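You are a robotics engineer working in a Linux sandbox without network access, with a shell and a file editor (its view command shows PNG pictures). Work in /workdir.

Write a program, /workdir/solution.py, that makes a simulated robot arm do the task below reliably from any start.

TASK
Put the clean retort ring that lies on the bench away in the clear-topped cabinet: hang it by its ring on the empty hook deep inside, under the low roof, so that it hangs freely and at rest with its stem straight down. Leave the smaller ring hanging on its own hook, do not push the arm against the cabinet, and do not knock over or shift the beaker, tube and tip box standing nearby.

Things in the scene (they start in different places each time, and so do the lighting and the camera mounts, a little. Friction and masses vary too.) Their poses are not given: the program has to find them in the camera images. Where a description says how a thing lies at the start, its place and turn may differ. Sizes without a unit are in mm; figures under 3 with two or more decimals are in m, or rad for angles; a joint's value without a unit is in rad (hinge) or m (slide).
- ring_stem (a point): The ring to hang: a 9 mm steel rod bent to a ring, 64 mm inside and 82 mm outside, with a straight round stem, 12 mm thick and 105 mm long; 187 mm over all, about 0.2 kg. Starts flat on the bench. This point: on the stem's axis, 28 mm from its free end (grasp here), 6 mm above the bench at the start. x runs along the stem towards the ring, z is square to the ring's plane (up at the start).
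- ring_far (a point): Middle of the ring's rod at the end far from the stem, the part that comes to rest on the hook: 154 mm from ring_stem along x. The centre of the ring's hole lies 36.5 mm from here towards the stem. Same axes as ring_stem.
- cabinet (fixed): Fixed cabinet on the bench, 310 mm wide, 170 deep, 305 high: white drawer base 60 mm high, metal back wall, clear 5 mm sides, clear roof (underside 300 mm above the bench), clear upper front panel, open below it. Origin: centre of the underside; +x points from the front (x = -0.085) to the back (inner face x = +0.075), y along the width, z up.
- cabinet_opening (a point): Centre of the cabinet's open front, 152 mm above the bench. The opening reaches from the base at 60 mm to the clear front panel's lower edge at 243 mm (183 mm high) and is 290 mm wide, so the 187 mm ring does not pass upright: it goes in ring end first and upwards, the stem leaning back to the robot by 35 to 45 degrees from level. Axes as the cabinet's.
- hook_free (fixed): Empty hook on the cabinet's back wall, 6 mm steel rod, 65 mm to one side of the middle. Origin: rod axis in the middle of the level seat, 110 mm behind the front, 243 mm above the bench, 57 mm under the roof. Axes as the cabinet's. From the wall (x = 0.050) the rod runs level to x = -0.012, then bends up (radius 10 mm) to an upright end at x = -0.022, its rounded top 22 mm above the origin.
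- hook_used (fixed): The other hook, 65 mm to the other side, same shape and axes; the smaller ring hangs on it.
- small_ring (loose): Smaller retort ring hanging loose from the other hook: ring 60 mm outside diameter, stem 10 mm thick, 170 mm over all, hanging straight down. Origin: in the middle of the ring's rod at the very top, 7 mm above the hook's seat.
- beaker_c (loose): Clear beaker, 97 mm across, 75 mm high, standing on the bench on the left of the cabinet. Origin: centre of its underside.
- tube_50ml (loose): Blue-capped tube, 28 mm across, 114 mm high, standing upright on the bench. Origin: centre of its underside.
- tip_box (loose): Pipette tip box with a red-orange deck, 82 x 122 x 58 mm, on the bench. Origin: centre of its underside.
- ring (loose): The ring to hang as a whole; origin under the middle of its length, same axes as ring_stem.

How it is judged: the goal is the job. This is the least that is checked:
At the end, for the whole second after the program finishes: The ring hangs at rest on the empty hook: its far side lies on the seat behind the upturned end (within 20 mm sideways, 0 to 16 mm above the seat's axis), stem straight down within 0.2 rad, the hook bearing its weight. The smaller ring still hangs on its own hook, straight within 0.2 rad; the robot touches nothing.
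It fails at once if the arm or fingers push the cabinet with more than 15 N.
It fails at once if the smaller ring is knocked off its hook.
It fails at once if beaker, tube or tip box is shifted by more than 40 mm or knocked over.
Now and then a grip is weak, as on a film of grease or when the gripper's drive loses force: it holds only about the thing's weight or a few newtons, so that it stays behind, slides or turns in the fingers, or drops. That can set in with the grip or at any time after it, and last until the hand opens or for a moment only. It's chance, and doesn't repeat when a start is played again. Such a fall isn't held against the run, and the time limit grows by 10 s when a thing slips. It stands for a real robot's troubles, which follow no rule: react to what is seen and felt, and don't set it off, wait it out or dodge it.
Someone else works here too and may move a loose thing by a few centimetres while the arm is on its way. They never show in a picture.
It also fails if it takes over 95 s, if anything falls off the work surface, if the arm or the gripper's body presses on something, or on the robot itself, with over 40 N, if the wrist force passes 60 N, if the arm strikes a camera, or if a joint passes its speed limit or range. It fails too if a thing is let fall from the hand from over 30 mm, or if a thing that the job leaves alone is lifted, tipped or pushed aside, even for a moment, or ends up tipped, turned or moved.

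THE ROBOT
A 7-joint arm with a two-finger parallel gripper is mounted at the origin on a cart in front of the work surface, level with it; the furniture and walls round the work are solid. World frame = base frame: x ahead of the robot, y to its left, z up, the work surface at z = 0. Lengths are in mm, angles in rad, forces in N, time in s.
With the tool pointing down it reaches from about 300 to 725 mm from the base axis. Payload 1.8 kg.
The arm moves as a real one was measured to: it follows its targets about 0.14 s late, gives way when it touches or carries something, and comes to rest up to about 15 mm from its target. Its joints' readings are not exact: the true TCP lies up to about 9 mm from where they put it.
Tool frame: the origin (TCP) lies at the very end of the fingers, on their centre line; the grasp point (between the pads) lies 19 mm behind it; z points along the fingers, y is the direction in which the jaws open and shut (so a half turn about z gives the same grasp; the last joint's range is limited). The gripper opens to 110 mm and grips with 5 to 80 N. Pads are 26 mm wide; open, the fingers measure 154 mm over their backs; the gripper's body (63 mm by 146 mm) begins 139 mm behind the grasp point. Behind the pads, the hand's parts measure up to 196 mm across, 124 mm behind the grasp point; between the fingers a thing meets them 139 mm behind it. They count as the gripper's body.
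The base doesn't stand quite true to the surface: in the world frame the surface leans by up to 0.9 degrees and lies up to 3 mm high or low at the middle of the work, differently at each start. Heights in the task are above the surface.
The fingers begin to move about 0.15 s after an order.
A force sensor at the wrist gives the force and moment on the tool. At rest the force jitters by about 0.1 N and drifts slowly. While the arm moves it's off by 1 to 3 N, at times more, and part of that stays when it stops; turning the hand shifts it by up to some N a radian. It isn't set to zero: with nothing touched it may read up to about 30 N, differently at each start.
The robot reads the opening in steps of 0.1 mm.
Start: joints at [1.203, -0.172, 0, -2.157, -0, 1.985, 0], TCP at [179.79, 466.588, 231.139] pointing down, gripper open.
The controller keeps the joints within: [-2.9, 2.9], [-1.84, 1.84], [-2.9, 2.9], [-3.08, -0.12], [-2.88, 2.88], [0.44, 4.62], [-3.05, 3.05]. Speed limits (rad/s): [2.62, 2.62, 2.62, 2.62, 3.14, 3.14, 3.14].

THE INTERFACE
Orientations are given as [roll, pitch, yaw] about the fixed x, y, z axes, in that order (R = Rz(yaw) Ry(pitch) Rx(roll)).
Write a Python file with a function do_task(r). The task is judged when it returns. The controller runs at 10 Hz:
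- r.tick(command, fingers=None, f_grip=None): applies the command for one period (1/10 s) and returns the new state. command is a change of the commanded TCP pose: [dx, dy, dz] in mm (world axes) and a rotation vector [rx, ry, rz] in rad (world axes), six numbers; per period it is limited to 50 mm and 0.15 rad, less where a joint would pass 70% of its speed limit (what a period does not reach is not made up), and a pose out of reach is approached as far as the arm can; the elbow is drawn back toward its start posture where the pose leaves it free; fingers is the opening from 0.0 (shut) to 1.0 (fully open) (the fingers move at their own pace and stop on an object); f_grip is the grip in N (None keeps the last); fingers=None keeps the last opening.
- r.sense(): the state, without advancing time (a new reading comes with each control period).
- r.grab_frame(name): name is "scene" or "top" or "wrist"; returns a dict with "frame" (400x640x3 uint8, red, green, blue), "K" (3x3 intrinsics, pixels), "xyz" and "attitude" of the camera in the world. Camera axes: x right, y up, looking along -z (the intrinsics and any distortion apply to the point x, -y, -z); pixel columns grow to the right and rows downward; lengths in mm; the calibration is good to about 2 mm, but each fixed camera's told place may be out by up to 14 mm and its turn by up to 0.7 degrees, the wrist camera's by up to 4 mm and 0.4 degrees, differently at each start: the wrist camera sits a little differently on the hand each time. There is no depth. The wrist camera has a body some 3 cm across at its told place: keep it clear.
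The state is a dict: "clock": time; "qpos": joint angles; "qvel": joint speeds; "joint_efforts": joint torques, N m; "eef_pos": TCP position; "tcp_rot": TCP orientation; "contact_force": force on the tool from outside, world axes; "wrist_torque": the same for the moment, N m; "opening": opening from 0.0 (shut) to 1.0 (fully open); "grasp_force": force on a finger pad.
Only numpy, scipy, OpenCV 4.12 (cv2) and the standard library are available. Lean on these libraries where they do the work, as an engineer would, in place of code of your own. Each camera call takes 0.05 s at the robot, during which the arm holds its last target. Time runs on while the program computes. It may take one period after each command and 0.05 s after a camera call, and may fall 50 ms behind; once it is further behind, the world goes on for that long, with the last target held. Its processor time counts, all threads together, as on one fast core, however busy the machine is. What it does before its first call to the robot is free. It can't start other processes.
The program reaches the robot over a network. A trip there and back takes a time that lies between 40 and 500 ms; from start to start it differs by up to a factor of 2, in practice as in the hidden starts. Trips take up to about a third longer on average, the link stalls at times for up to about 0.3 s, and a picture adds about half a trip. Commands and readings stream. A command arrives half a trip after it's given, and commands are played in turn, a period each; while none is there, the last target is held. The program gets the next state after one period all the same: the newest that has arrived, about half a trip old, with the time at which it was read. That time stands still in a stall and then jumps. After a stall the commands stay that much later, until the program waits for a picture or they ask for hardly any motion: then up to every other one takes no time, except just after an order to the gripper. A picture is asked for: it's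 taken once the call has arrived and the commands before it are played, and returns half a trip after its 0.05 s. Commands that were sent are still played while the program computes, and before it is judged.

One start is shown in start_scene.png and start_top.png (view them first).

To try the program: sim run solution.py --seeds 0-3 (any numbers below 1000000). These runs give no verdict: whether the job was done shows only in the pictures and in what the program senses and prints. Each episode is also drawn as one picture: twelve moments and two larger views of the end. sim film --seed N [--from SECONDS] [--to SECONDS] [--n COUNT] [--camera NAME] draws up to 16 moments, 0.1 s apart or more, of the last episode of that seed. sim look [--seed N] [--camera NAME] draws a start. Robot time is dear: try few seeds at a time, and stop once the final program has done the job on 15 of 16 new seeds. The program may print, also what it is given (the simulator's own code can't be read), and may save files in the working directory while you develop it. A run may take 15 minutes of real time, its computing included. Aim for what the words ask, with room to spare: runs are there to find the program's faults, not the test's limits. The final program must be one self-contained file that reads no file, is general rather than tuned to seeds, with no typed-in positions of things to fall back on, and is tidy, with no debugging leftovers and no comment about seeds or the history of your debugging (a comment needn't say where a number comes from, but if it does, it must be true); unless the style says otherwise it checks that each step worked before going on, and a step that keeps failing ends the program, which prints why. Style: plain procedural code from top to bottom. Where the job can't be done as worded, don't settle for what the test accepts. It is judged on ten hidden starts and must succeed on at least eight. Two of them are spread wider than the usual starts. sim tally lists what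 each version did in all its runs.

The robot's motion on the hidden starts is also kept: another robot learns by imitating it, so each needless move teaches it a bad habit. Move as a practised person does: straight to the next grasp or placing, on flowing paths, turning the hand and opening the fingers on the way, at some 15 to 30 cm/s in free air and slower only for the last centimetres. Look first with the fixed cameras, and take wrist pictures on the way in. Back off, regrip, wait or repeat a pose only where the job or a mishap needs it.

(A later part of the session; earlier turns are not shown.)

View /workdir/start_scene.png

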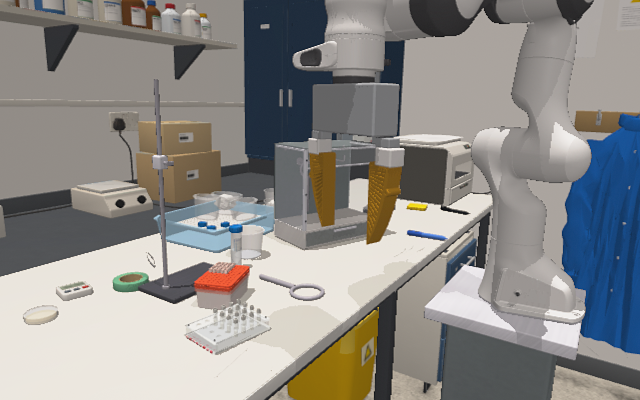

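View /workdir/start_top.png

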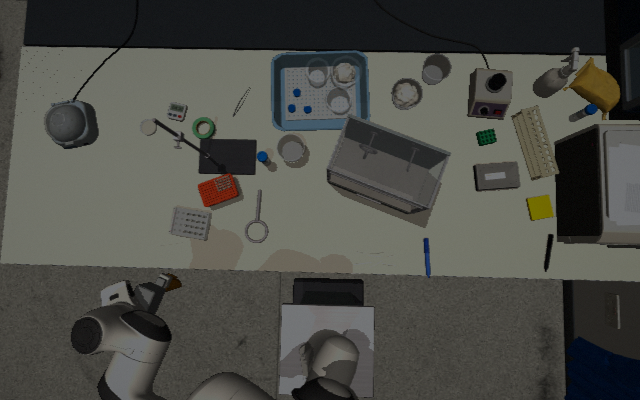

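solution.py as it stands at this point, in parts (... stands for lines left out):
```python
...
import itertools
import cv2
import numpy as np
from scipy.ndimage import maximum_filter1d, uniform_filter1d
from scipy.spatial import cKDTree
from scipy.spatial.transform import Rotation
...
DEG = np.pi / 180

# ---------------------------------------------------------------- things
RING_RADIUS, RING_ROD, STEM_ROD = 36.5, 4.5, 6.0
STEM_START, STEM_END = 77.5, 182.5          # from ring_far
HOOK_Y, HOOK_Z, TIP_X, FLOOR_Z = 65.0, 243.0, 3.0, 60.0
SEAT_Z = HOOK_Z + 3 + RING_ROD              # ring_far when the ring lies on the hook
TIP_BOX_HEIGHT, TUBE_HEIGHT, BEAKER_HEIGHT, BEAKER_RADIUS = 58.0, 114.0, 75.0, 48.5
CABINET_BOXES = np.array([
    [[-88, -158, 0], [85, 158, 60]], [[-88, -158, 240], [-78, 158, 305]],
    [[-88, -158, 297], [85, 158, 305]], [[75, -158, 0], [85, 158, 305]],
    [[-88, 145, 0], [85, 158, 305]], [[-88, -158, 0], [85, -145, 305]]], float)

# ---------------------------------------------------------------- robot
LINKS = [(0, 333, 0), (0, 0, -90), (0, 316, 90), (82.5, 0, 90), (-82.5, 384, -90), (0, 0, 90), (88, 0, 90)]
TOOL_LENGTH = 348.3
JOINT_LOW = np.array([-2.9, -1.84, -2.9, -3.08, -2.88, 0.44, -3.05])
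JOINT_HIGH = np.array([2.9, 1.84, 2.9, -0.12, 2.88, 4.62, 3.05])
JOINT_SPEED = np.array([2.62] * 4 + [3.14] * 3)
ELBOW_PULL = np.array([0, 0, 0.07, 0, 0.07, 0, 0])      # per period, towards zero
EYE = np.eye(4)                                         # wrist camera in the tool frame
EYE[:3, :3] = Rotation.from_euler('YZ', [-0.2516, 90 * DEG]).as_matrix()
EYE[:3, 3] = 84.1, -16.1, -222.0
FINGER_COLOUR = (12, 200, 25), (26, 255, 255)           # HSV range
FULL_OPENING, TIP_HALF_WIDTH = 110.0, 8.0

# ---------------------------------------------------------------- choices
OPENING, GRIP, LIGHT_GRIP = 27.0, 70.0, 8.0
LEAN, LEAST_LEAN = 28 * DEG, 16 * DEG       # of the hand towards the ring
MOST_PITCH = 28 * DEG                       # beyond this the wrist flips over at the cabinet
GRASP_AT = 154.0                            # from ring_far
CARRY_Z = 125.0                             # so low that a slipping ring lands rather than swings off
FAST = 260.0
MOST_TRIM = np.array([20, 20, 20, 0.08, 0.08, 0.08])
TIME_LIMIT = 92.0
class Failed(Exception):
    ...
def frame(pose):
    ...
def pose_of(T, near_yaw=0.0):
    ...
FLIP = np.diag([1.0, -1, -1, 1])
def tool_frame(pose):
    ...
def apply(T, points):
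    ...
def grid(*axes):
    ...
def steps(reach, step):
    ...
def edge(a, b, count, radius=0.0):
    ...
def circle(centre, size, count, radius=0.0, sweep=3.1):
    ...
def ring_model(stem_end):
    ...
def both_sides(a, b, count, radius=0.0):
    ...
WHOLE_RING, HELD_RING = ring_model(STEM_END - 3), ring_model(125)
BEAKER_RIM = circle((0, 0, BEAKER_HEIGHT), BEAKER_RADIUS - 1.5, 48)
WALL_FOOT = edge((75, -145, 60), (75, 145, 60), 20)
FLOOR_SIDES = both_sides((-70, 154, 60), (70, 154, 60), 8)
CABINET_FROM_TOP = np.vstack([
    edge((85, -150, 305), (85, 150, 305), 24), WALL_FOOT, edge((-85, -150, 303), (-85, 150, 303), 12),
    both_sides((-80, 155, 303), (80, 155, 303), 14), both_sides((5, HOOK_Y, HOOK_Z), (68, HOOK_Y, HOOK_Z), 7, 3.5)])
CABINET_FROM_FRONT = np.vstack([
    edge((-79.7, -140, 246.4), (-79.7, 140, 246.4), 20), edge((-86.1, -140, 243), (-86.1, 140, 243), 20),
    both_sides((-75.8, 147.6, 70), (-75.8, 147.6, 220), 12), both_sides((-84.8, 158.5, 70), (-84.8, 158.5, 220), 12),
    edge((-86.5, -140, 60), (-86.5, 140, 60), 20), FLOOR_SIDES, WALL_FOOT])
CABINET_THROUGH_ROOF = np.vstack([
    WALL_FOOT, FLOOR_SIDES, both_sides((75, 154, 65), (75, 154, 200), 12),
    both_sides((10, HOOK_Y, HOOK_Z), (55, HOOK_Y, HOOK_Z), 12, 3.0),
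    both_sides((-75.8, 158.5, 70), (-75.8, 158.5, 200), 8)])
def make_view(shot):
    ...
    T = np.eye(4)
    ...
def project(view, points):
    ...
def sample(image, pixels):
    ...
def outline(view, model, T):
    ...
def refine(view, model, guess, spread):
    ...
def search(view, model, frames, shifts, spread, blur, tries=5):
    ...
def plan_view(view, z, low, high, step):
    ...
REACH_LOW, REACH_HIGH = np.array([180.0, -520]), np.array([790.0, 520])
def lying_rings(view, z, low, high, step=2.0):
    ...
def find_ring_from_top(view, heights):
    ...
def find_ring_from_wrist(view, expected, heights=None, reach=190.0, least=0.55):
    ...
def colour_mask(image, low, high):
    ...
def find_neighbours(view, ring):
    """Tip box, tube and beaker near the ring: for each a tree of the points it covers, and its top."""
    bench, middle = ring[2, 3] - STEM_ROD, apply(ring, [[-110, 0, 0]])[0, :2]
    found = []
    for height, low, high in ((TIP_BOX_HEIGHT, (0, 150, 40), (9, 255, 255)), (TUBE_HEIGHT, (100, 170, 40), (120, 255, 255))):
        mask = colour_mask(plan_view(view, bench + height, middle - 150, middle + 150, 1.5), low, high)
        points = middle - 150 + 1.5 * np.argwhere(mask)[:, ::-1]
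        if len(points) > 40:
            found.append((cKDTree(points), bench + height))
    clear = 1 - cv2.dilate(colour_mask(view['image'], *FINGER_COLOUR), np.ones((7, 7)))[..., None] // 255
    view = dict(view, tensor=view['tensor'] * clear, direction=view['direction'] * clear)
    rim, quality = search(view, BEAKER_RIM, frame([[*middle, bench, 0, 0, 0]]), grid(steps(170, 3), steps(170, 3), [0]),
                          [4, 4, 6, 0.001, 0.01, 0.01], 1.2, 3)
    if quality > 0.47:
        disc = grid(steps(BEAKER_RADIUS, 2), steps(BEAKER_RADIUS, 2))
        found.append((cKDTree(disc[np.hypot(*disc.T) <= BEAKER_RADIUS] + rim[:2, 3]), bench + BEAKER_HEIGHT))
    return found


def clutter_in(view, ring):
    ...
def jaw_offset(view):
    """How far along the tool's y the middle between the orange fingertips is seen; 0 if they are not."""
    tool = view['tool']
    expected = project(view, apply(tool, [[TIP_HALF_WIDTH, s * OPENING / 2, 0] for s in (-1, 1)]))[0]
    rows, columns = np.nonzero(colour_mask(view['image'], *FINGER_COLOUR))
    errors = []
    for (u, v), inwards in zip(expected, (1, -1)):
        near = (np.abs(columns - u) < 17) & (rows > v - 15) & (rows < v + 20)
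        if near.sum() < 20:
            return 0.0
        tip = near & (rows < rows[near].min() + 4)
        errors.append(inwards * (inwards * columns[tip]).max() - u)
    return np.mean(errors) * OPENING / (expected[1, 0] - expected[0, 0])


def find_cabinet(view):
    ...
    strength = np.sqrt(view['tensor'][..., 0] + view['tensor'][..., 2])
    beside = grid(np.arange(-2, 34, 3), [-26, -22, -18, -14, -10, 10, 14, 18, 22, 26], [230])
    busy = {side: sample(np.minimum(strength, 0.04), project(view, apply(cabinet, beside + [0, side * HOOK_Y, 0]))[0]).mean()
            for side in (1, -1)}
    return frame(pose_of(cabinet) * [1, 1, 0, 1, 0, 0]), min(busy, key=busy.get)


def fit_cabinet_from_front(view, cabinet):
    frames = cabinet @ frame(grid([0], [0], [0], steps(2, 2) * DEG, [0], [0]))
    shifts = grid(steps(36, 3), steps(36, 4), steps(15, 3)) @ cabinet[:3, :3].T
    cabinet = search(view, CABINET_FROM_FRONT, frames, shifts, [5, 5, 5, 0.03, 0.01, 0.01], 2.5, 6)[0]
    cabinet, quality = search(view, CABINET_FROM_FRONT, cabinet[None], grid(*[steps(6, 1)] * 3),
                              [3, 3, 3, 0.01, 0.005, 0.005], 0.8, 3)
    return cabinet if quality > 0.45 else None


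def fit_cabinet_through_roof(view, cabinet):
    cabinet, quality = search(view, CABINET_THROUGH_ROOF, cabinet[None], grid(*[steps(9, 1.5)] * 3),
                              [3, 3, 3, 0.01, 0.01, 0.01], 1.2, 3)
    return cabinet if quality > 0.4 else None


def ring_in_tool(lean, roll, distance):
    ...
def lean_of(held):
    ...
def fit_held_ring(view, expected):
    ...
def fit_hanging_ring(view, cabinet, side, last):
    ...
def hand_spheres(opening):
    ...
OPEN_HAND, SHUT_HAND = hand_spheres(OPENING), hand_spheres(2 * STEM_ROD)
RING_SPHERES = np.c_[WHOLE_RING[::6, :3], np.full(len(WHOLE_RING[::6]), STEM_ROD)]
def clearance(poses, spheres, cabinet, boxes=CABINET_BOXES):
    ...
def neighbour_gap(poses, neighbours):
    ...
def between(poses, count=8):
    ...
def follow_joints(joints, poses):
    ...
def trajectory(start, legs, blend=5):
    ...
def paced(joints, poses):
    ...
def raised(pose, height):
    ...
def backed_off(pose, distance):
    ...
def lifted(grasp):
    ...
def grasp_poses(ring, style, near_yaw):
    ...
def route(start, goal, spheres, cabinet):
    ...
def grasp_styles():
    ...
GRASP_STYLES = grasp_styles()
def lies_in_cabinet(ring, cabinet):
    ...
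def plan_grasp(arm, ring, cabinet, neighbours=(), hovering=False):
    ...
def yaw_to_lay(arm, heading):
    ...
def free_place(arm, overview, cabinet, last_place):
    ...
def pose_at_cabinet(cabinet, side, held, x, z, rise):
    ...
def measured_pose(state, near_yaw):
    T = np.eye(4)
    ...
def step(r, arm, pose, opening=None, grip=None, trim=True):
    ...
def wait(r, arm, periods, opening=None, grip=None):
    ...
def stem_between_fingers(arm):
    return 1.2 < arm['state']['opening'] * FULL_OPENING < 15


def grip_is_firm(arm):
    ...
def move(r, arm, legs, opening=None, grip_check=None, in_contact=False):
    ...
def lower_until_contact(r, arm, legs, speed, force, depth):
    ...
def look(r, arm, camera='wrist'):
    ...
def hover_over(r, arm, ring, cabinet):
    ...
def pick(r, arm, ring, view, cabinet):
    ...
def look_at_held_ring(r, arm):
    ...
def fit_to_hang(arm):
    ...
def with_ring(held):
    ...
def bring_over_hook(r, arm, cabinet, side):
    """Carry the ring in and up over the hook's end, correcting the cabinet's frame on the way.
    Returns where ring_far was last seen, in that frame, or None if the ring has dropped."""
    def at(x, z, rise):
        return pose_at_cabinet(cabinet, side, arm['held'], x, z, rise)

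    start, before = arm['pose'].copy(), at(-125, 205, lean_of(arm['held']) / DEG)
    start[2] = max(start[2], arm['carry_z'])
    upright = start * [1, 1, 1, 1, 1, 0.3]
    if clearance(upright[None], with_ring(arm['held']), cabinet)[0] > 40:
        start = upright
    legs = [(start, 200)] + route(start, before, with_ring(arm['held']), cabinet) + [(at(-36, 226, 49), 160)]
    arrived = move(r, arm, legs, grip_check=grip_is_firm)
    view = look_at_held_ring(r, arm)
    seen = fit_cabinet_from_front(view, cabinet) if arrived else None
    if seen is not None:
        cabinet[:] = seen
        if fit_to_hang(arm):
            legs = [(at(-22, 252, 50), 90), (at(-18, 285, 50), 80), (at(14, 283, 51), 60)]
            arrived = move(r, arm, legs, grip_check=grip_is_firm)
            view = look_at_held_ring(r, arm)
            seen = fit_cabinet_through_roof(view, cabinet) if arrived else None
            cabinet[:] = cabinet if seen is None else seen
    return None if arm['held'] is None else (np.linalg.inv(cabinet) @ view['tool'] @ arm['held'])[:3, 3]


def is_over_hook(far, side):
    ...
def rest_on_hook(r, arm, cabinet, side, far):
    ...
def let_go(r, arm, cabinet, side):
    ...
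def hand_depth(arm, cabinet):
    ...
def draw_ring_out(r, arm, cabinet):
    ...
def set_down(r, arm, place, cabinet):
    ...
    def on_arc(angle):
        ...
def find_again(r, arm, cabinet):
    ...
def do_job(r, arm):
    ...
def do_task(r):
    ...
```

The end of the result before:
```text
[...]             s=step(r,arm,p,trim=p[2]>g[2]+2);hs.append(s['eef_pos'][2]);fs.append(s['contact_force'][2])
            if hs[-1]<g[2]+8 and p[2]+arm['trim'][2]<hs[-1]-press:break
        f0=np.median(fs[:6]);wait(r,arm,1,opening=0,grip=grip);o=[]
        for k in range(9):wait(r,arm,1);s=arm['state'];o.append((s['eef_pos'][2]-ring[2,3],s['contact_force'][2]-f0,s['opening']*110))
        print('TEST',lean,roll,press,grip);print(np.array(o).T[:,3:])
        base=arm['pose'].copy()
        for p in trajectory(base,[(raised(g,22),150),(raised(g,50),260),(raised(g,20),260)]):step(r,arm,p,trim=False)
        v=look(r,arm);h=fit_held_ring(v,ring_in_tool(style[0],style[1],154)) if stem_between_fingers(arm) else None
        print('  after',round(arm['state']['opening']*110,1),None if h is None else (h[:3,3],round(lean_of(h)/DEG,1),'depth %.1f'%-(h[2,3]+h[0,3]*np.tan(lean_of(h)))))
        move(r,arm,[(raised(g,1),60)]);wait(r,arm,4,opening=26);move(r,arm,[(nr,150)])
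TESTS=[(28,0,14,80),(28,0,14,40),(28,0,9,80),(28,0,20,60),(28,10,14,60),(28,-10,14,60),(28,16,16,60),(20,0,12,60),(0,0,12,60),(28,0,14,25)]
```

```bash
cd /workdir && export OMP_NUM_THREADS=1 OPENBLAS_NUM_THREADS=1; cat > t9.py <<'E'
import pickle,sys,numpy as np,cv2
from solution import *
o=[]
for p in sys.argv[1:]:
    L=pickle.load(open(p,'rb'));sh=L['shots'];row=[]
    for k in (1,2):
        v=make_view(sh[k][2]);v['tool']=v['T']@np.linalg.inv(EYE)
        e=project(v,apply(v['tool'],[[TIP_HALF_WIDTH,s*OPENING/2,0] for s in(-1,1)]))[0]
        print(p[-13:-4],k,'%.2f'%jaw_offset(v),e.round().ravel(),sh[k][3]['opening']*110,end=' | ')
        if k==2:
            w=v['image'][...,::-1].copy();m=colour_mask(v['image'],*FINGER_COLOUR)
            for q in e:cv2.circle(w,tuple(np.rint(q).astype(int)),1,(0,255,0),-1)
            c=e.mean(0).astype(int);sl=np.s_[c[1]-40:c[1]+50,c[0]-60:c[0]+60]
            o.append(cv2.resize(np.vstack([cv2.convertScaleAbs(w[sl],alpha=1.5),cv2.cvtColor(m[sl],8)]),None,fx=2,fy=2))
    print()
cv2.imwrite('m.png',np.vstack([np.hstack(o[:5]),np.hstack(o[5:10])]))
E
python3 t9.py $(ls d/log_* | tail -10)
```

View /workdir/m.png

```text
032729785 1 0.00 [328. 223. 364. 223.] 27.021176470588234 | 032729785 2 0.00 [328. 223. 364. 223.] 27.021176470588234 | 
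275342981 1 2.17 [328. 223. 364. 223.] 27.021176470588234 | 275342981 2 2.17 [328. 223. 364. 223.] 27.021176470588234 | 
902789588 1 2.54 [328. 223. 364. 223.] 27.021176470588234 | 902789588 2 2.54 [328. 223. 364. 223.] 27.021176470588234 | 
991814078 1 0.00 [328. 223. 364. 223.] 27.021176470588234 | 991814078 2 0.00 [328. 223. 364. 223.] 27.021176470588234 | 
281400095 1 0.67 [328. 223. 364. 223.] 27.021176470588234 | 281400095 2 0.67 [328. 223. 364. 223.] 27.021176470588234 | 
519729407 1 1.80 [328. 223. 364. 223.] 27.021176470588234 | 519729407 2 1.80 [328. 223. 364. 223.] 27.021176470588234 | 
669210941 1 0.00 [328. 223. 364. 223.] 27.021176470588234 | 669210941 2 0.00 [328. 223. 364. 223.] 27.021176470588234 | 
305147301 1 1.42 [328. 223. 364. 223.] 27.021176470588234 | 305147301 2 1.42 [328. 223. 364. 223.] 27.021176470588234 | 
065134781 1 1.42 [328. 223. 364. 223.] 27.021176470588234 | 065134781 2 1.42 [328. 223. 364. 223.] 27.021176470588234 | 
622244097 1 0.00 [328. 223. 364. 223.] 27.021176470588234 | 622244097 2 0.00 [328. 223. 364. 223.] 27.021176470588234 |
```

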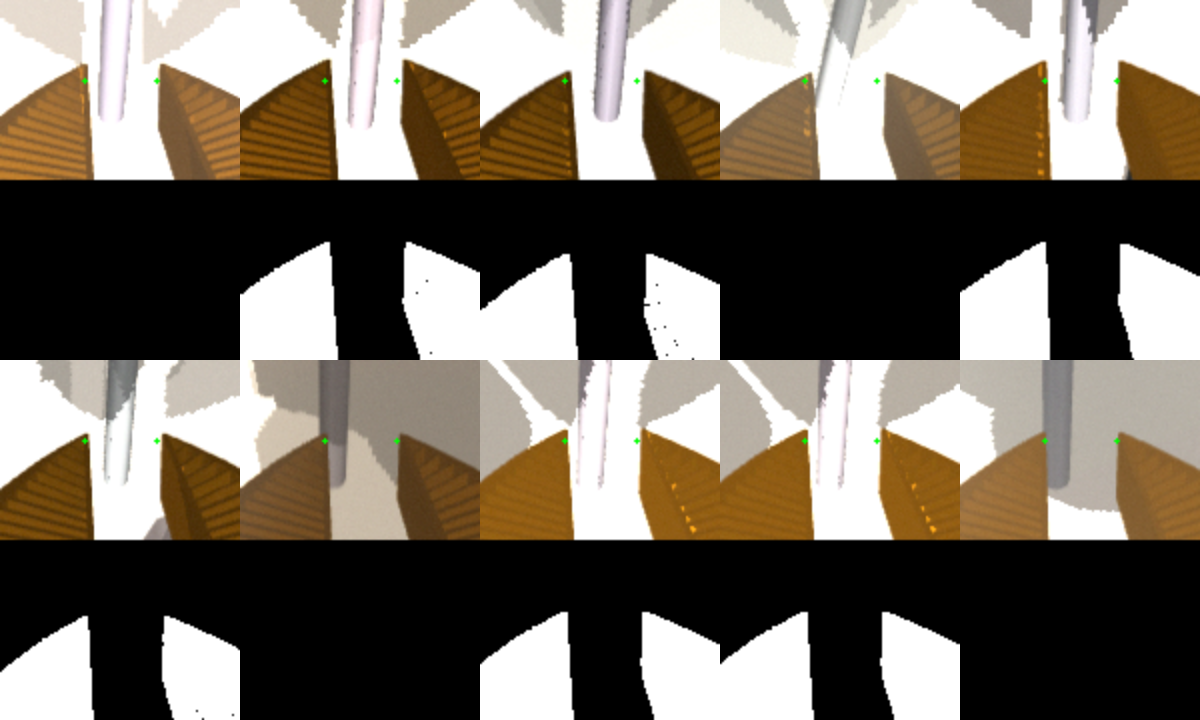

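```bash
cd /workdir && export OMP_NUM_THREADS=1 OPENBLAS_NUM_THREADS=1; cat > t10.py <<'E'
import pickle,sys,numpy as np,cv2,glob
o=[];seen=set()
for p in sorted(glob.glob('d/log_*')):
    L=pickle.load(open(p,'rb'));sh=L['shots']
    if len(sh)<2 or sh[0][1]!='top':continue
    key=tuple(np.round(sh[0][2]['xyz'],1))
    if key in seen:continue
    seen.add(key)
    im=np.ascontiguousarray(sh[1][2]['frame']);h=cv2.cvtColor(im,cv2.COLOR_RGB2HSV)
    f=h[235:260,290:320].reshape(-1,3)
    def st(m):return (int(m.sum()),np.percentile(h[m],[10,50,90],axis=0).astype(int).T.tolist()) if m.sum()>150 else None
    print(p[-13:-4],'finger',np.percentile(f,[5,50,95],axis=0).astype(int).T.tolist(),'black',np.percentile(im.min(2),1),'\n    red',st((h[...,0]<10)&(h[...,1]>90)),'blue',st((h[...,0]>100)&(h[...,0]<120)&(h[...,1]>100)))
    o.append(cv2.resize(im[...,::-1],None,fx=.5,fy=.5))
o+=[o[0]*0]*(-len(o)%4);cv2.imwrite('m.png',np.vstack([np.hstack(o[i:i+4]) for i in range(0,len(o),4)]))
E
python3 t10.py
```

View /workdir/m.png

```text
640335544 finger [[15, 16, 17], [43, 180, 199], [78, 90, 218]] black 7.0 
    red (2799, [[4, 5, 7], [100, 205, 216], [114, 215, 237]]) blue (3493, [[106, 107, 109], [115, 178, 231], [63, 157, 179]])
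530921631 finger [[16, 17, 18], [213, 232, 250], [50, 57, 62]] black 2.0 
    red (4608, [[3, 4, 5], [145, 224, 232], [85, 100, 169]]) blue (1864, [[104, 105, 106], [232, 247, 253], [60, 204, 207]])
441229034 finger [[17, 18, 19], [103, 223, 238], [71, 76, 108]] black 6.0 
    red (14912, [[4, 4, 5], [196, 221, 224], [120, 231, 236]]) blue None
411183899 finger [[17, 18, 19], [216, 227, 241], [72, 85, 93]] black 5.0 
    red (10976, [[3, 4, 4], [188, 222, 226], [132, 188, 192]]) blue (1750, [[104, 106, 107], [229, 245, 252], [69, 120, 224]])
909677205 finger [[15, 16, 17], [143, 164, 178], [70, 78, 82]] black 17.0 
    red None blue (1307, [[107, 108, 109], [129, 173, 189], [85, 130, 161]])
441967578 finger [[16, 17, 18], [214, 232, 247], [64, 74, 83]] black 4.0 
    red (1044, [[4, 5, 5], [146, 222, 227], [118, 228, 238]]) blue (1738, [[104, 105, 106], [225, 243, 251], [65, 172, 175]])
823204898 finger [[17, 18, 18], [219, 232, 246], [66, 82, 92]] black 4.0 
    red (8356, [[4, 5, 6], [161, 212, 219], [110, 231, 232]]) blue (1056, [[104, 105, 106], [231, 247, 253], [74, 207, 212]])
655765387 finger [[17, 18, 105], [208, 230, 247], [61, 76, 114]] black 4.0 
    red (15372, [[4, 6, 6], [196, 212, 219], [125, 240, 243]]) blue (1235, [[104, 105, 106], [226, 242, 250], [70, 97, 197]])
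807691927 finger [[17, 18, 18], [201, 221, 233], [82, 87, 92]] black 8.0 
    red None blue None
353276328 finger [[15, 16, 17], [164, 184, 202], [72, 97, 111]] black 21.0 
    red (9918, [[4, 6, 7], [158, 199, 205], [118, 232, 235]]) blue None
275342981 finger [[16, 17, 18], [219, 236, 251], [49, 75, 90]] black 2.0 
    red None blue (1155, [[105, 106, 106], [215, 246, 255], [41, 76, 174]])
902789588 finger [[17, 18, 140], [5, 237, 255], [50, 72, 185]] black 1.0 
    red (9972, [[4, 6, 6], [153, 215, 225], [74, 182, 187]]) blue None
991814078 finger [[15, 16, 23], [4, 108, 133], [85, 98, 243]] black 16.0 
    red None blue (1260, [[106, 109, 113], [139, 174, 228], [29, 55, 176]])
281400095 finger [[17, 18, 18], [213, 223, 234], [86, 93, 97]] black 9.0 
    red (12772, [[4, 5, 6], [182, 215, 220], [143, 250, 253]]) blue (1011, [[104, 105, 106], [224, 240, 245], [90, 205, 214]])
519729407 finger [[17, 18, 19], [26, 230, 248], [49, 65, 119]] black 3.0 
    red (1298, [[4, 5, 6], [122, 219, 224], [89, 209, 231]]) blue (1768, [[105, 105, 106], [219, 244, 252], [55, 127, 195]])
669210941 finger [[15, 16, 17], [38, 154, 183], [62, 71, 207]] black 12.0 
    red (10986, [[4, 5, 6], [138, 210, 217], [110, 199, 209]]) blue None
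622244097 finger [[15, 16, 17], [57, 153, 163], [89, 94, 144]] black 23.0 
    red (8478, [[4, 4, 5], [150, 208, 214], [132, 238, 239]]) blue None
```

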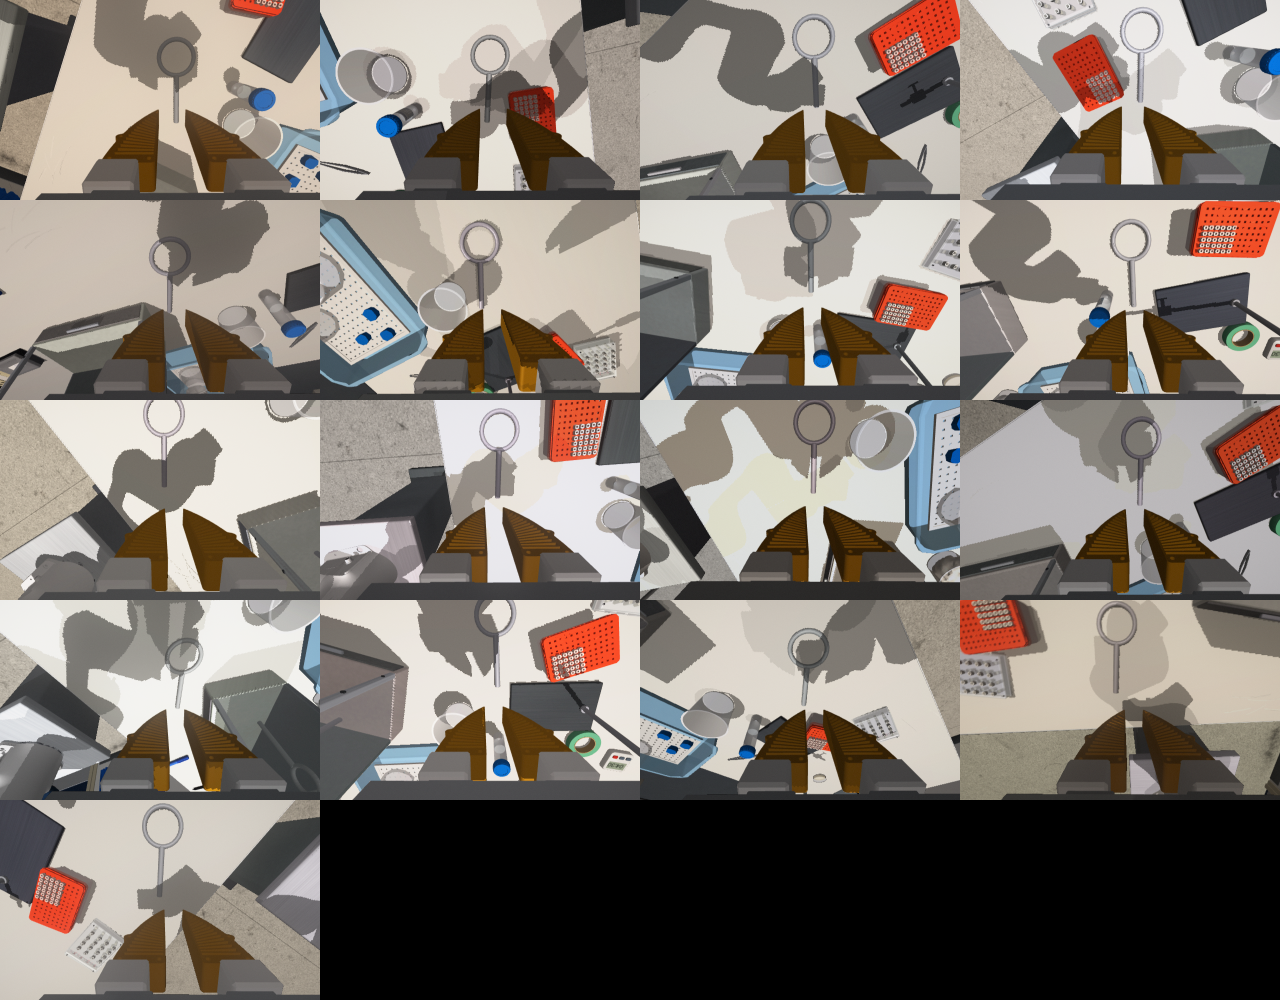

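```bash
cd /workdir && export OMP_NUM_THREADS=1 OPENBLAS_NUM_THREADS=1; python3 - <<'E'
s=open('solution.py').read()
def rep(a,b):
    global s
    assert s.count(a)==1,a
    s=s.replace(a,b)
rep("FINGER_COLOUR = (12, 200, 25), (26, 255, 255)           # HSV range","FINGER_COLOUR = (11, 90, 25), (26, 255, 160)            # HSV range")
rep("""    for height, low, high in ((TIP_BOX_HEIGHT, (0, 150, 40), (9, 255, 255)), (TUBE_HEIGHT, (100, 170, 40), (120, 255, 255))):
        mask = colour_mask(plan_view(view, bench + height, middle - 150, middle + 150, 1.5), low, high)
""","""    for height, colour in ((TIP_BOX_HEIGHT, TIP_BOX_COLOUR), (TUBE_HEIGHT, CAP_COLOUR)):
        mask = colour_mask(plan_view(view, bench + height, middle - 150, middle + 150, 1.5), *colour)
""")
rep("CABINET_BOXES = np.array([","TIP_BOX_COLOUR, CAP_COLOUR = ((0, 120, 40), (9, 255, 255)), ((103, 120, 40), (120, 255, 255))     # HSV ranges\nCABINET_BOXES = np.array([")
open('solution.py','w').write(s)
E
cat > t10.py <<'E'
import pickle,sys,numpy as np,cv2,glob,solution as S
from solution import *
o=[];seen=set()
for p in sorted(glob.glob('d/log_*'))[::-1]:
    L=pickle.load(open(p,'rb'));sh=L['shots']
    if len(sh)<3 or sh[0][1]!='top':continue
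    key=tuple(np.round(sh[0][2]['xyz'],1))
    if key in seen:continue
    seen.add(key);j=[]
    for k in (2,1):
        v=make_view(sh[k][2]);v['tool']=v['T']@np.linalg.inv(EYE);S.OPENING=sh[k][3]['opening']*110;j.append(round(float(jaw_offset(v)),2))
    print(p[-13:-4],j)
    im=v['image'].copy()
    for c,col in((FINGER_COLOUR,(255,255,0)),(TIP_BOX_COLOUR,(255,0,255)),(CAP_COLOUR,(0,255,0))):im[colour_mask(v['image'],*c)>0]=col
    o.append(cv2.resize(im[...,::-1],None,fx=.5,fy=.5))
o+=[o[0]*0]*(-len(o)%4);cv2.imwrite('m.png',np.vstack([np.hstack(o[i:i+4]) for i in range(0,len(o),4)]))
E
python3 t10.py
```

View /workdir/m.png

```text
622244097 [0.3, 0.3]
065134781 [1.05, 1.05]
669210941 [0.67, 0.67]
519729407 [1.8, 1.8]
281400095 [0.67, 0.67]
991814078 [3.29, 4.42]
902789588 [2.54, 2.54]
275342981 [2.17, 2.17]
032729785 [1.05, 1.05]
655765387 [1.8, 1.8]
823204898 [-1.2, -1.2]
335732553 [1.8, 1.8]
441967578 [-1.95, -1.57]
243427605 [0.3, 0.3]
344498010 [-1.95, -1.95]
411183899 [-0.45, -0.45]
441229034 [1.8, 1.8]
```

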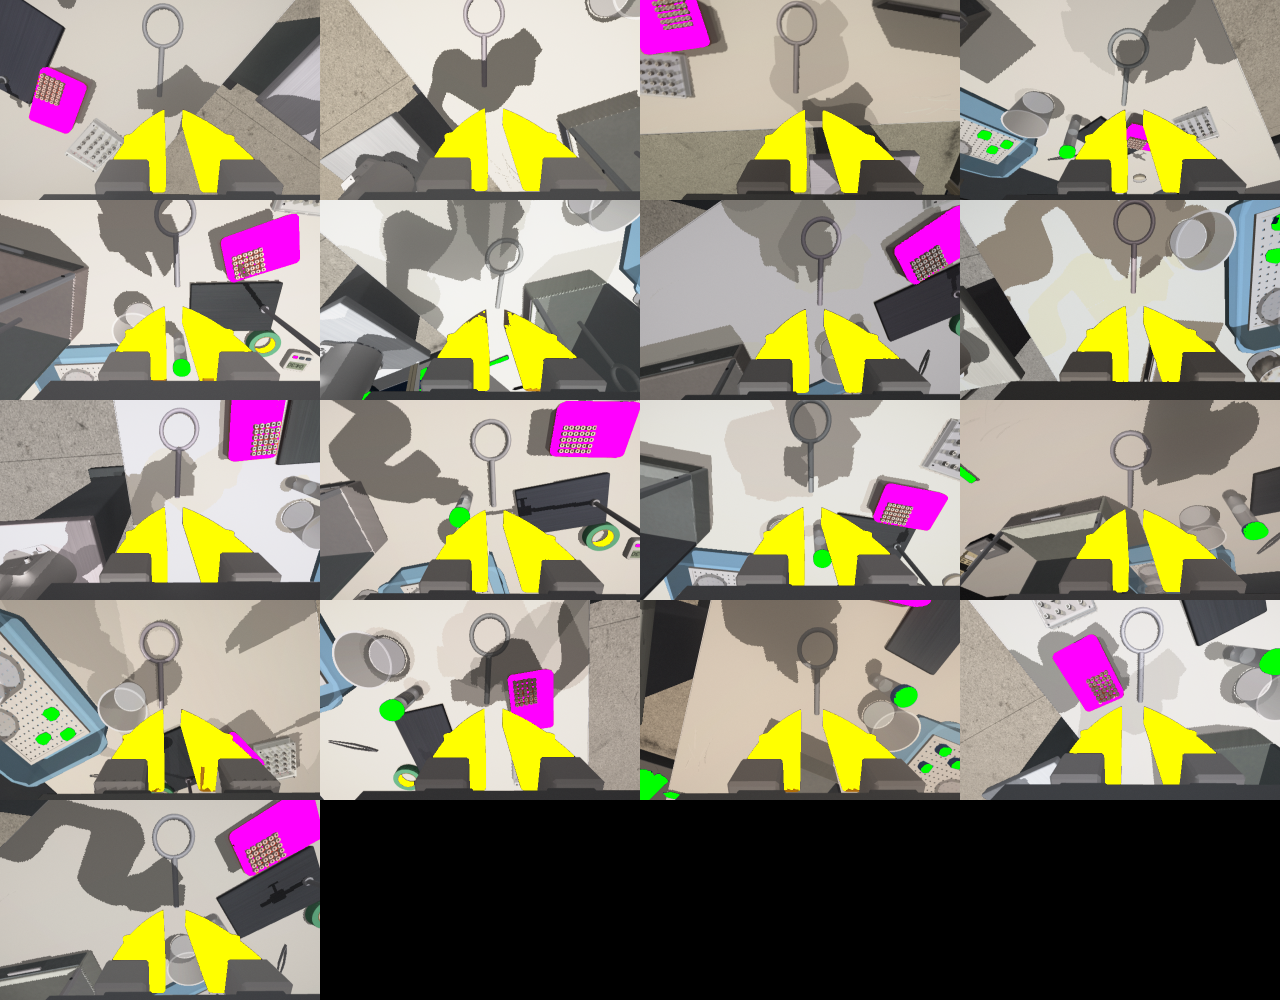

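```bash
cd /workdir && export OMP_NUM_THREADS=1 OPENBLAS_NUM_THREADS=1; python3 - <<'E'
s=open('solution.py').read()
def rep(a,b):
    global s
    assert s.count(a)==1,a
    s=s.replace(a,b)
rep("""    rows, columns = np.nonzero(colour_mask(view['image'], *FINGER_COLOUR))
""","""    inside = project(view, apply(tool, grid([TIP_HALF_WIDTH], [-OPENING / 2 - 9, OPENING / 2 + 9], range(-40, -25))))[0]
    saturation = np.median(sample(cv2.cvtColor(view['image'], cv2.COLOR_RGB2HSV), inside)[:, 1])    # haze lowers it
    (hue, _, value), high = FINGER_COLOUR
    rows, columns = np.nonzero(colour_mask(view['image'], (hue, int(0.65 * saturation), value), high))
""")
rep("    return np.mean(errors) * OPENING / (expected[1, 0] - expected[0, 0])","    return np.clip(np.mean(errors) * OPENING / (expected[1, 0] - expected[0, 0]), -5, 5)")
rep("""    return 1.2 < arm['state']['opening'] * FULL_OPENING < 15
""","""    opening = arm['state']['opening'] * FULL_OPENING
    return opening < 15 and (opening > 3 or arm['state']['grasp_force'] > 1)
""")
open('solution.py','w').write(s)
E
python3 t10.py; cat > t11.py <<'E'
import pickle,sys,numpy as np,cv2,solution as S
from solution import *
np.set_printoptions(precision=3,suppress=True)
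o=[]
for p in sys.argv[1:]:
    L=pickle.load(open(p,'rb'));row=[]
    for name,M in(('fit_cabinet_from_front',CABINET_FROM_FRONT),('fit_cabinet_through_roof',CABINET_THROUGH_ROOF)):
        e=[e for e in L['ev'] if e[0]==name][-1];v=make_view(L['shots'][e[1]][2])
        w=cv2.resize(cv2.convertScaleAbs(v['image'][...,::-1],alpha=1.3),None,fx=1.5,fy=1.5)
        for q in outline(v,M,e[2])[0]:cv2.circle(w,tuple(np.rint(q*1.5+.25).astype(int)),1,(0,0,255),-1)
        row.append(w);print(pose_of(e[2]))
    o.append(np.hstack(row))
cv2.imwrite('m.png',np.vstack(o))
E
python3 t11.py d/log_1799224623622244097.pkl d/log_1799224311669210941.pkl
```

View /workdir/m.png

```text
622244097 [0.3, 0.67]
065134781 [1.42, 1.42]
669210941 [1.05, 1.05]
519729407 [1.42, 1.42]
281400095 [0.67, 0.67]
991814078 [3.29, 3.29]
902789588 [2.92, 2.92]
275342981 [2.17, 2.17]
032729785 [1.05, 1.05]
655765387 [2.17, 1.8]
823204898 [-1.2, -1.2]
335732553 [2.17, 2.17]
441967578 [-1.95, -1.57]
243427605 [0.3, 0.3]
344498010 [-1.57, -1.57]
411183899 [-0.45, -0.45]
441229034 [2.17, 2.17]
[ 593.694 -199.463   -6.107   -0.326   -0.003   -0.002]
[ 593.583 -200.509    2.288   -0.324   -0.003   -0.004]
[ 592.746 -143.938    4.847   -0.192   -0.004    0.006]
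[ 591.097 -144.506    7.106   -0.194   -0.009    0.007]
```

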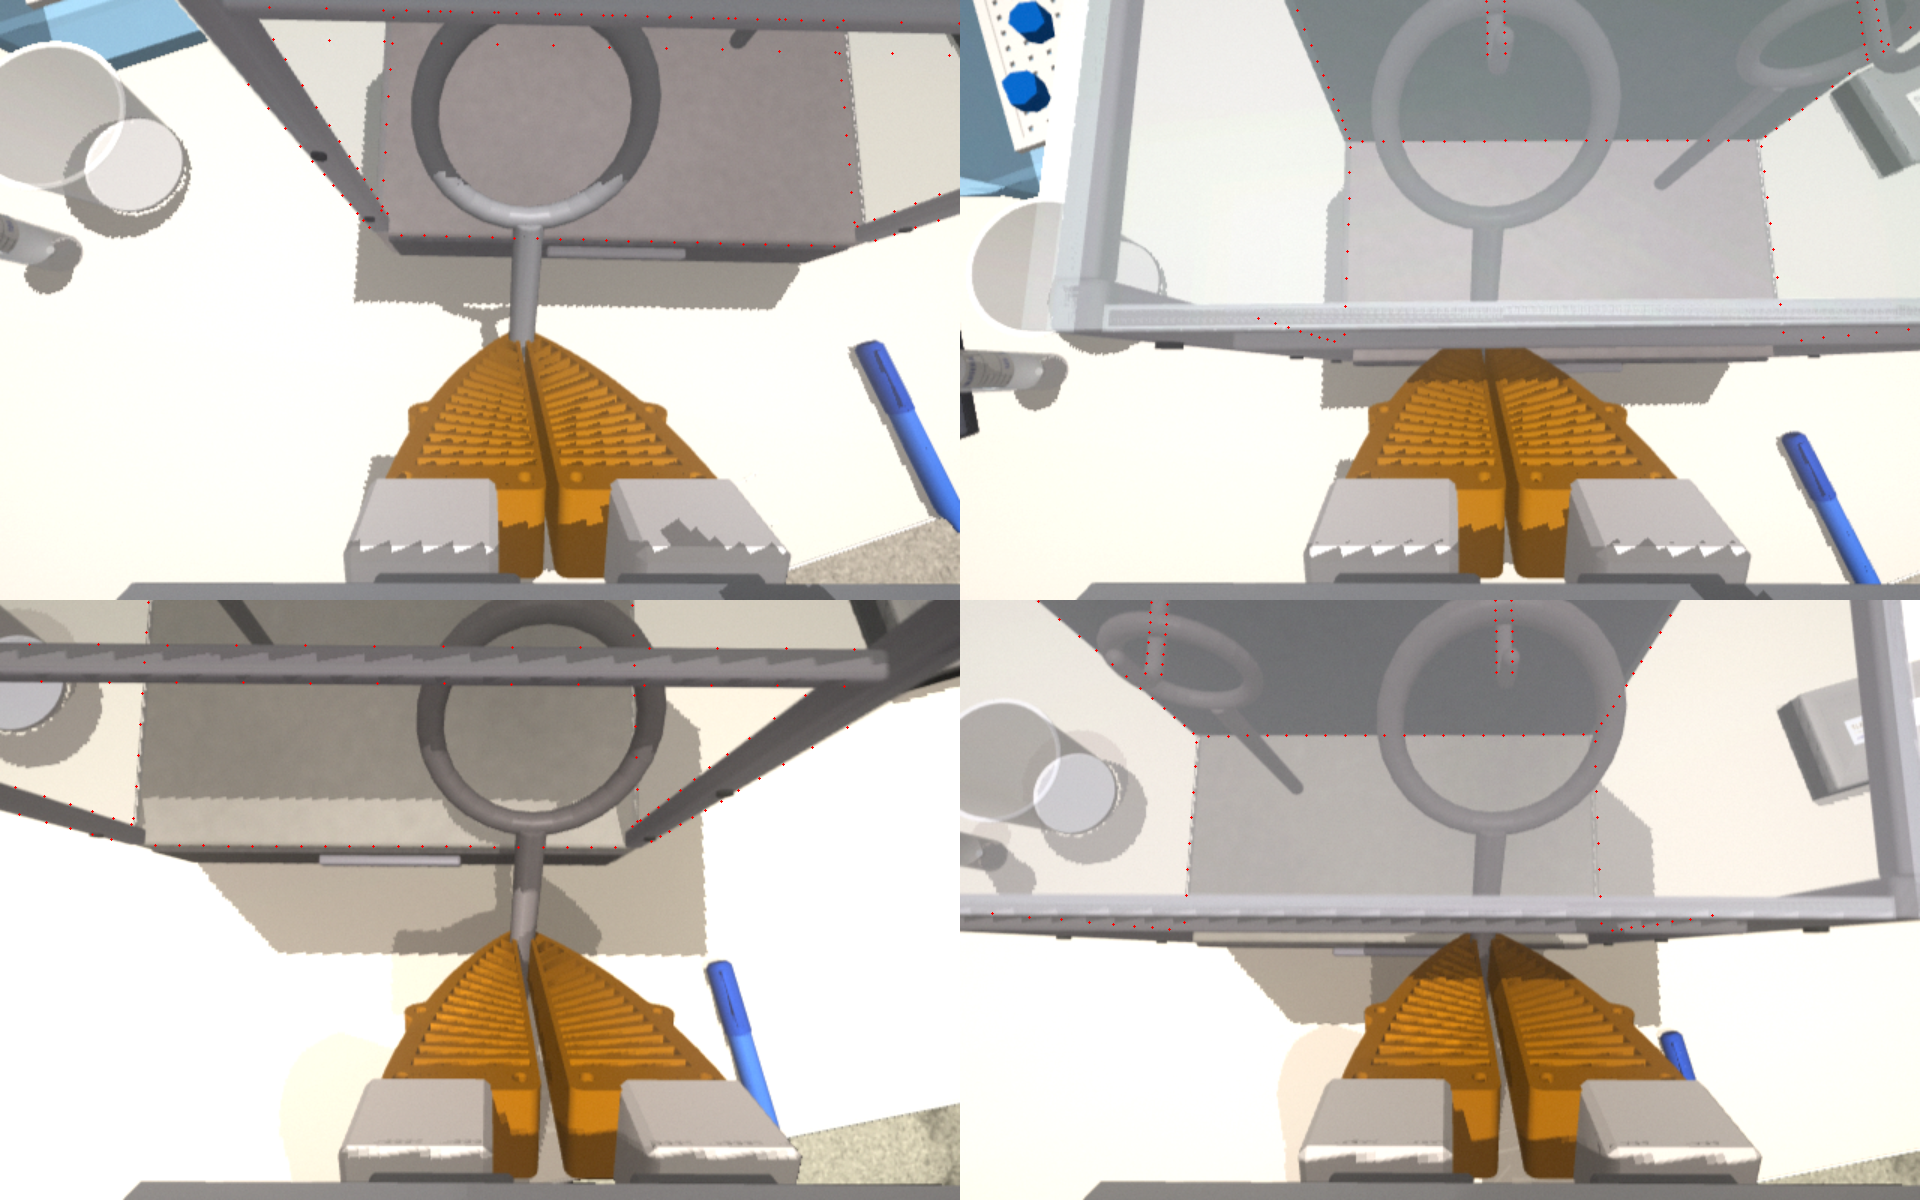

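```bash
cd /workdir && export OMP_NUM_THREADS=1 OPENBLAS_NUM_THREADS=1; cat > t12.py <<'E'
import pickle,sys,glob,time,numpy as np,cv2,solution as S
from solution import *
np.set_printoptions(precision=1,suppress=True,linewidth=200)
Q=[];_s=S.refine
def spy(*a,**k):
    r=_s(*a,**k);Q.append((r[0][:3,3],round(float(r[1]),2)));return r
S.refine=spy
rng=np.random.default_rng(0)
for p in sorted(glob.glob('d/log_*')):
    L=pickle.load(open(p,'rb'))
    E=[e for e in L.get('ev',[]) if e[0]=='fit_cabinet_from_front'];R=[e for e in L.get('ev',[]) if e[0]=='fit_cabinet_through_roof' and e[2] is not None]
    if not E or not R:continue
    v=make_view(L['shots'][E[-1][1]][2]);ref=R[-1][2];out=[]
    if '622244097' in p: ref=ref.copy();ref[2,3]+=4
    for k in range(6):
        g=frame(pose_of(ref)*[1,1,1,1,0,0]+np.r_[rng.uniform(-20,20,2),rng.uniform(-7,7),rng.uniform(-.02,.02),0,0]);Q.clear();t=time.time()
        c=fit_cabinet_from_front(v,g);t=time.time()-t
        out.append('None' if c is None else '%s q%.2f'%(c[:3,3]-ref[:3,3],max(q for _,q in Q)))
        if '622244097' in p and k<2:print([(a-ref[:3,3],q) for a,q in Q])
    print(p[-13:-4],*out,'%.2f'%t)
E
python3 t12.py
```

```text
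411183899 [ 1.1  0.5 -1.2] q0.80 [ 1.1  0.2 -0.7] q0.80 [ 1.1  0.3 -1. ] q0.80 [ 1.1  0.3 -0.9] q0.80 [ 1.1  0.2 -0.7] q0.80 [ 1.1  0.3 -1. ] q0.80 0.08
344498010 [ 0.5  1.5 -4.3] q0.81 [ 0.6  1.5 -4.3] q0.81 [ 0.5  1.5 -4.4] q0.81 [ 0.6  1.5 -4.3] q0.81 [ 0.5  1.5 -4.5] q0.81 [ 0.5  1.5 -4.4] q0.81 0.07
243427605 [ 0.4  1.2 -5.6] q0.89 [-0.4  0.8 -4.6] q0.79 [-0.3  0.9 -4.9] q0.80 [-0.3  0.9 -4.9] q0.80 [-0.6  0.6 -4.5] q0.77 [-0.3  0.9 -4.7] q0.79 0.07
441967578 [ 3.   2.9 -5.9] q0.66 [ 3.4  2.8 -5.8] q0.67 [ 4.2  2.9 -6.1] q0.66 [ 4.3  2.9 -6.2] q0.66 [ 3.   2.9 -5.8] q0.67 [ 3.   2.9 -5.8] q0.67 0.07
335732553 [ -5.6 -10.5   2.9] q0.63 [ 0.8  0.8 -1.4] q0.75 [ 0.9  0.8 -1. ] q0.77 [ 0.5 -0.3 -3.6] q0.65 [ 1.   0.6 -0.6] q0.78 [ 0.6  0.2 -2.2] q0.74 0.07
823204898 [-3.9 -2.4 -9.4] q0.67 [-1.3 -2.5 -2.6] q0.69 [-1.2 -0.8  0.7] q0.75 [ -1.7  -1.  -13.2] q0.59 [-3.8 -2.3 -9.4] q0.68 [-1.2 -0.8  0.8] q0.75 0.07
655765387 [ 1.2 -3.4 -3. ] q0.70 [ 1.  -3.6 -2.6] q0.72 [ 1.  -3.4 -2.7] q0.70 [ 1.6 -3.1 -3.2] q0.71 [ 1.2 -3.4 -2.9] q0.71 [ 1.6 -3.1 -3.2] q0.71 0.07
275342981 [ 1.1 -2.6 -0.7] q0.79 [ 1.1 -2.6 -0.7] q0.79 [ 1.1 -2.6 -0.7] q0.79 [ 1.1 -2.6 -0.7] q0.80 [ 1.1 -2.6 -0.7] q0.79 [ 1.1 -2.6 -0.7] q0.79 0.07
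991814078 [ 1.3  0.3 -1.7] q0.77 [ 1.3  0.3 -1.7] q0.77 [ 1.3  0.3 -1.7] q0.77 [ 1.3  0.3 -1.7] q0.77 [ 1.3  0.2 -1.7] q0.78 [ 1.3  0.3 -1.7] q0.77 0.06
281400095 [ 0.8  0.6 -1.5] q0.69 [ 0.8  0.6 -1.5] q0.69 [ 0.8  0.6 -1.5] q0.69 [ 0.8  0.6 -1.5] q0.69 [ 0.8  0.6 -1.5] q0.69 [ 0.8  0.6 -1.5] q0.69 0.06
519729407 [ 1.1 -1.1 -1.9] q0.81 [-2.1 -3.   1.4] q0.65 [ 1.1 -1.1 -1.9] q0.80 [ 1.1 -1.2 -1.9] q0.81 [-2.1 -3.   1.4] q0.65 [ 1.1 -0.9 -1.9] q0.78 0.07
669210941 [ 1.6  0.2 -3. ] q0.75 [ 1.6  0.3 -3.5] q0.72 [ 1.6  0.3 -3.5] q0.72 [ 1.6  0.3 -3. ] q0.75 [ 1.6  0.2 -2.9] q0.75 [ 1.6  0.2 -2.9] q0.75 0.07
065134781 [ 0.8 -1.5 -0.9] q0.79 [ 0.7 -1.4 -1. ] q0.79 [ 0.8 -1.5 -0.9] q0.79 [ 0.5 -1.4 -1.5] q0.76 [ 0.8 -1.5 -0.9] q0.79 [ 0.8 -1.5 -0.9] q0.79 0.07
[(array([  0.1,   1.1, -12.4]), 0.66), (array([  0.1,   1. , -12.3]), 0.66), (array([  0.1,   1. , -12.2]), 0.64), (array([-2.1,  1.4, -9.3]), 0.72), (array([  1. ,   0.5, -13.6]), 0.63), (array([-0.9, 15.7, -5.4]), 0.45), (array([-2.1,  1.3, -9.4]), 0.72), (array([-3.1,  1.8, -7.7]), 0.68), (array([-1.8,  1.7, -9.8]), 0.74)]
[(array([  0.5,   1.7, -13.1]), 0.55), (array([ -0. ,   0.9, -12. ]), 0.63), (array([  1.9,   2.6, -15.7]), 0.48), (array([-2.1,  1.4, -9.3]), 0.72), (array([ -0.8, -12. , -16.7]), 0.54), (array([ -1. ,  -4.2, -12.8]), 0.54), (array([-2.1,  1.4, -9.4]), 0.73), (array([-3.1,  1.8, -7.7]), 0.68), (array([-1.8,  1.7, -9.8]), 0.74)]
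622244097 [-1.8  1.7 -9.8] q0.74 [-1.8  1.7 -9.8] q0.74 [-1.8  1.6 -9.8] q0.73 [  0.1   1.  -12.4] q0.66 [-1.7  1.7 -9.8] q0.73 [-1.7  1.7 -9.9] q0.73 0.07
```

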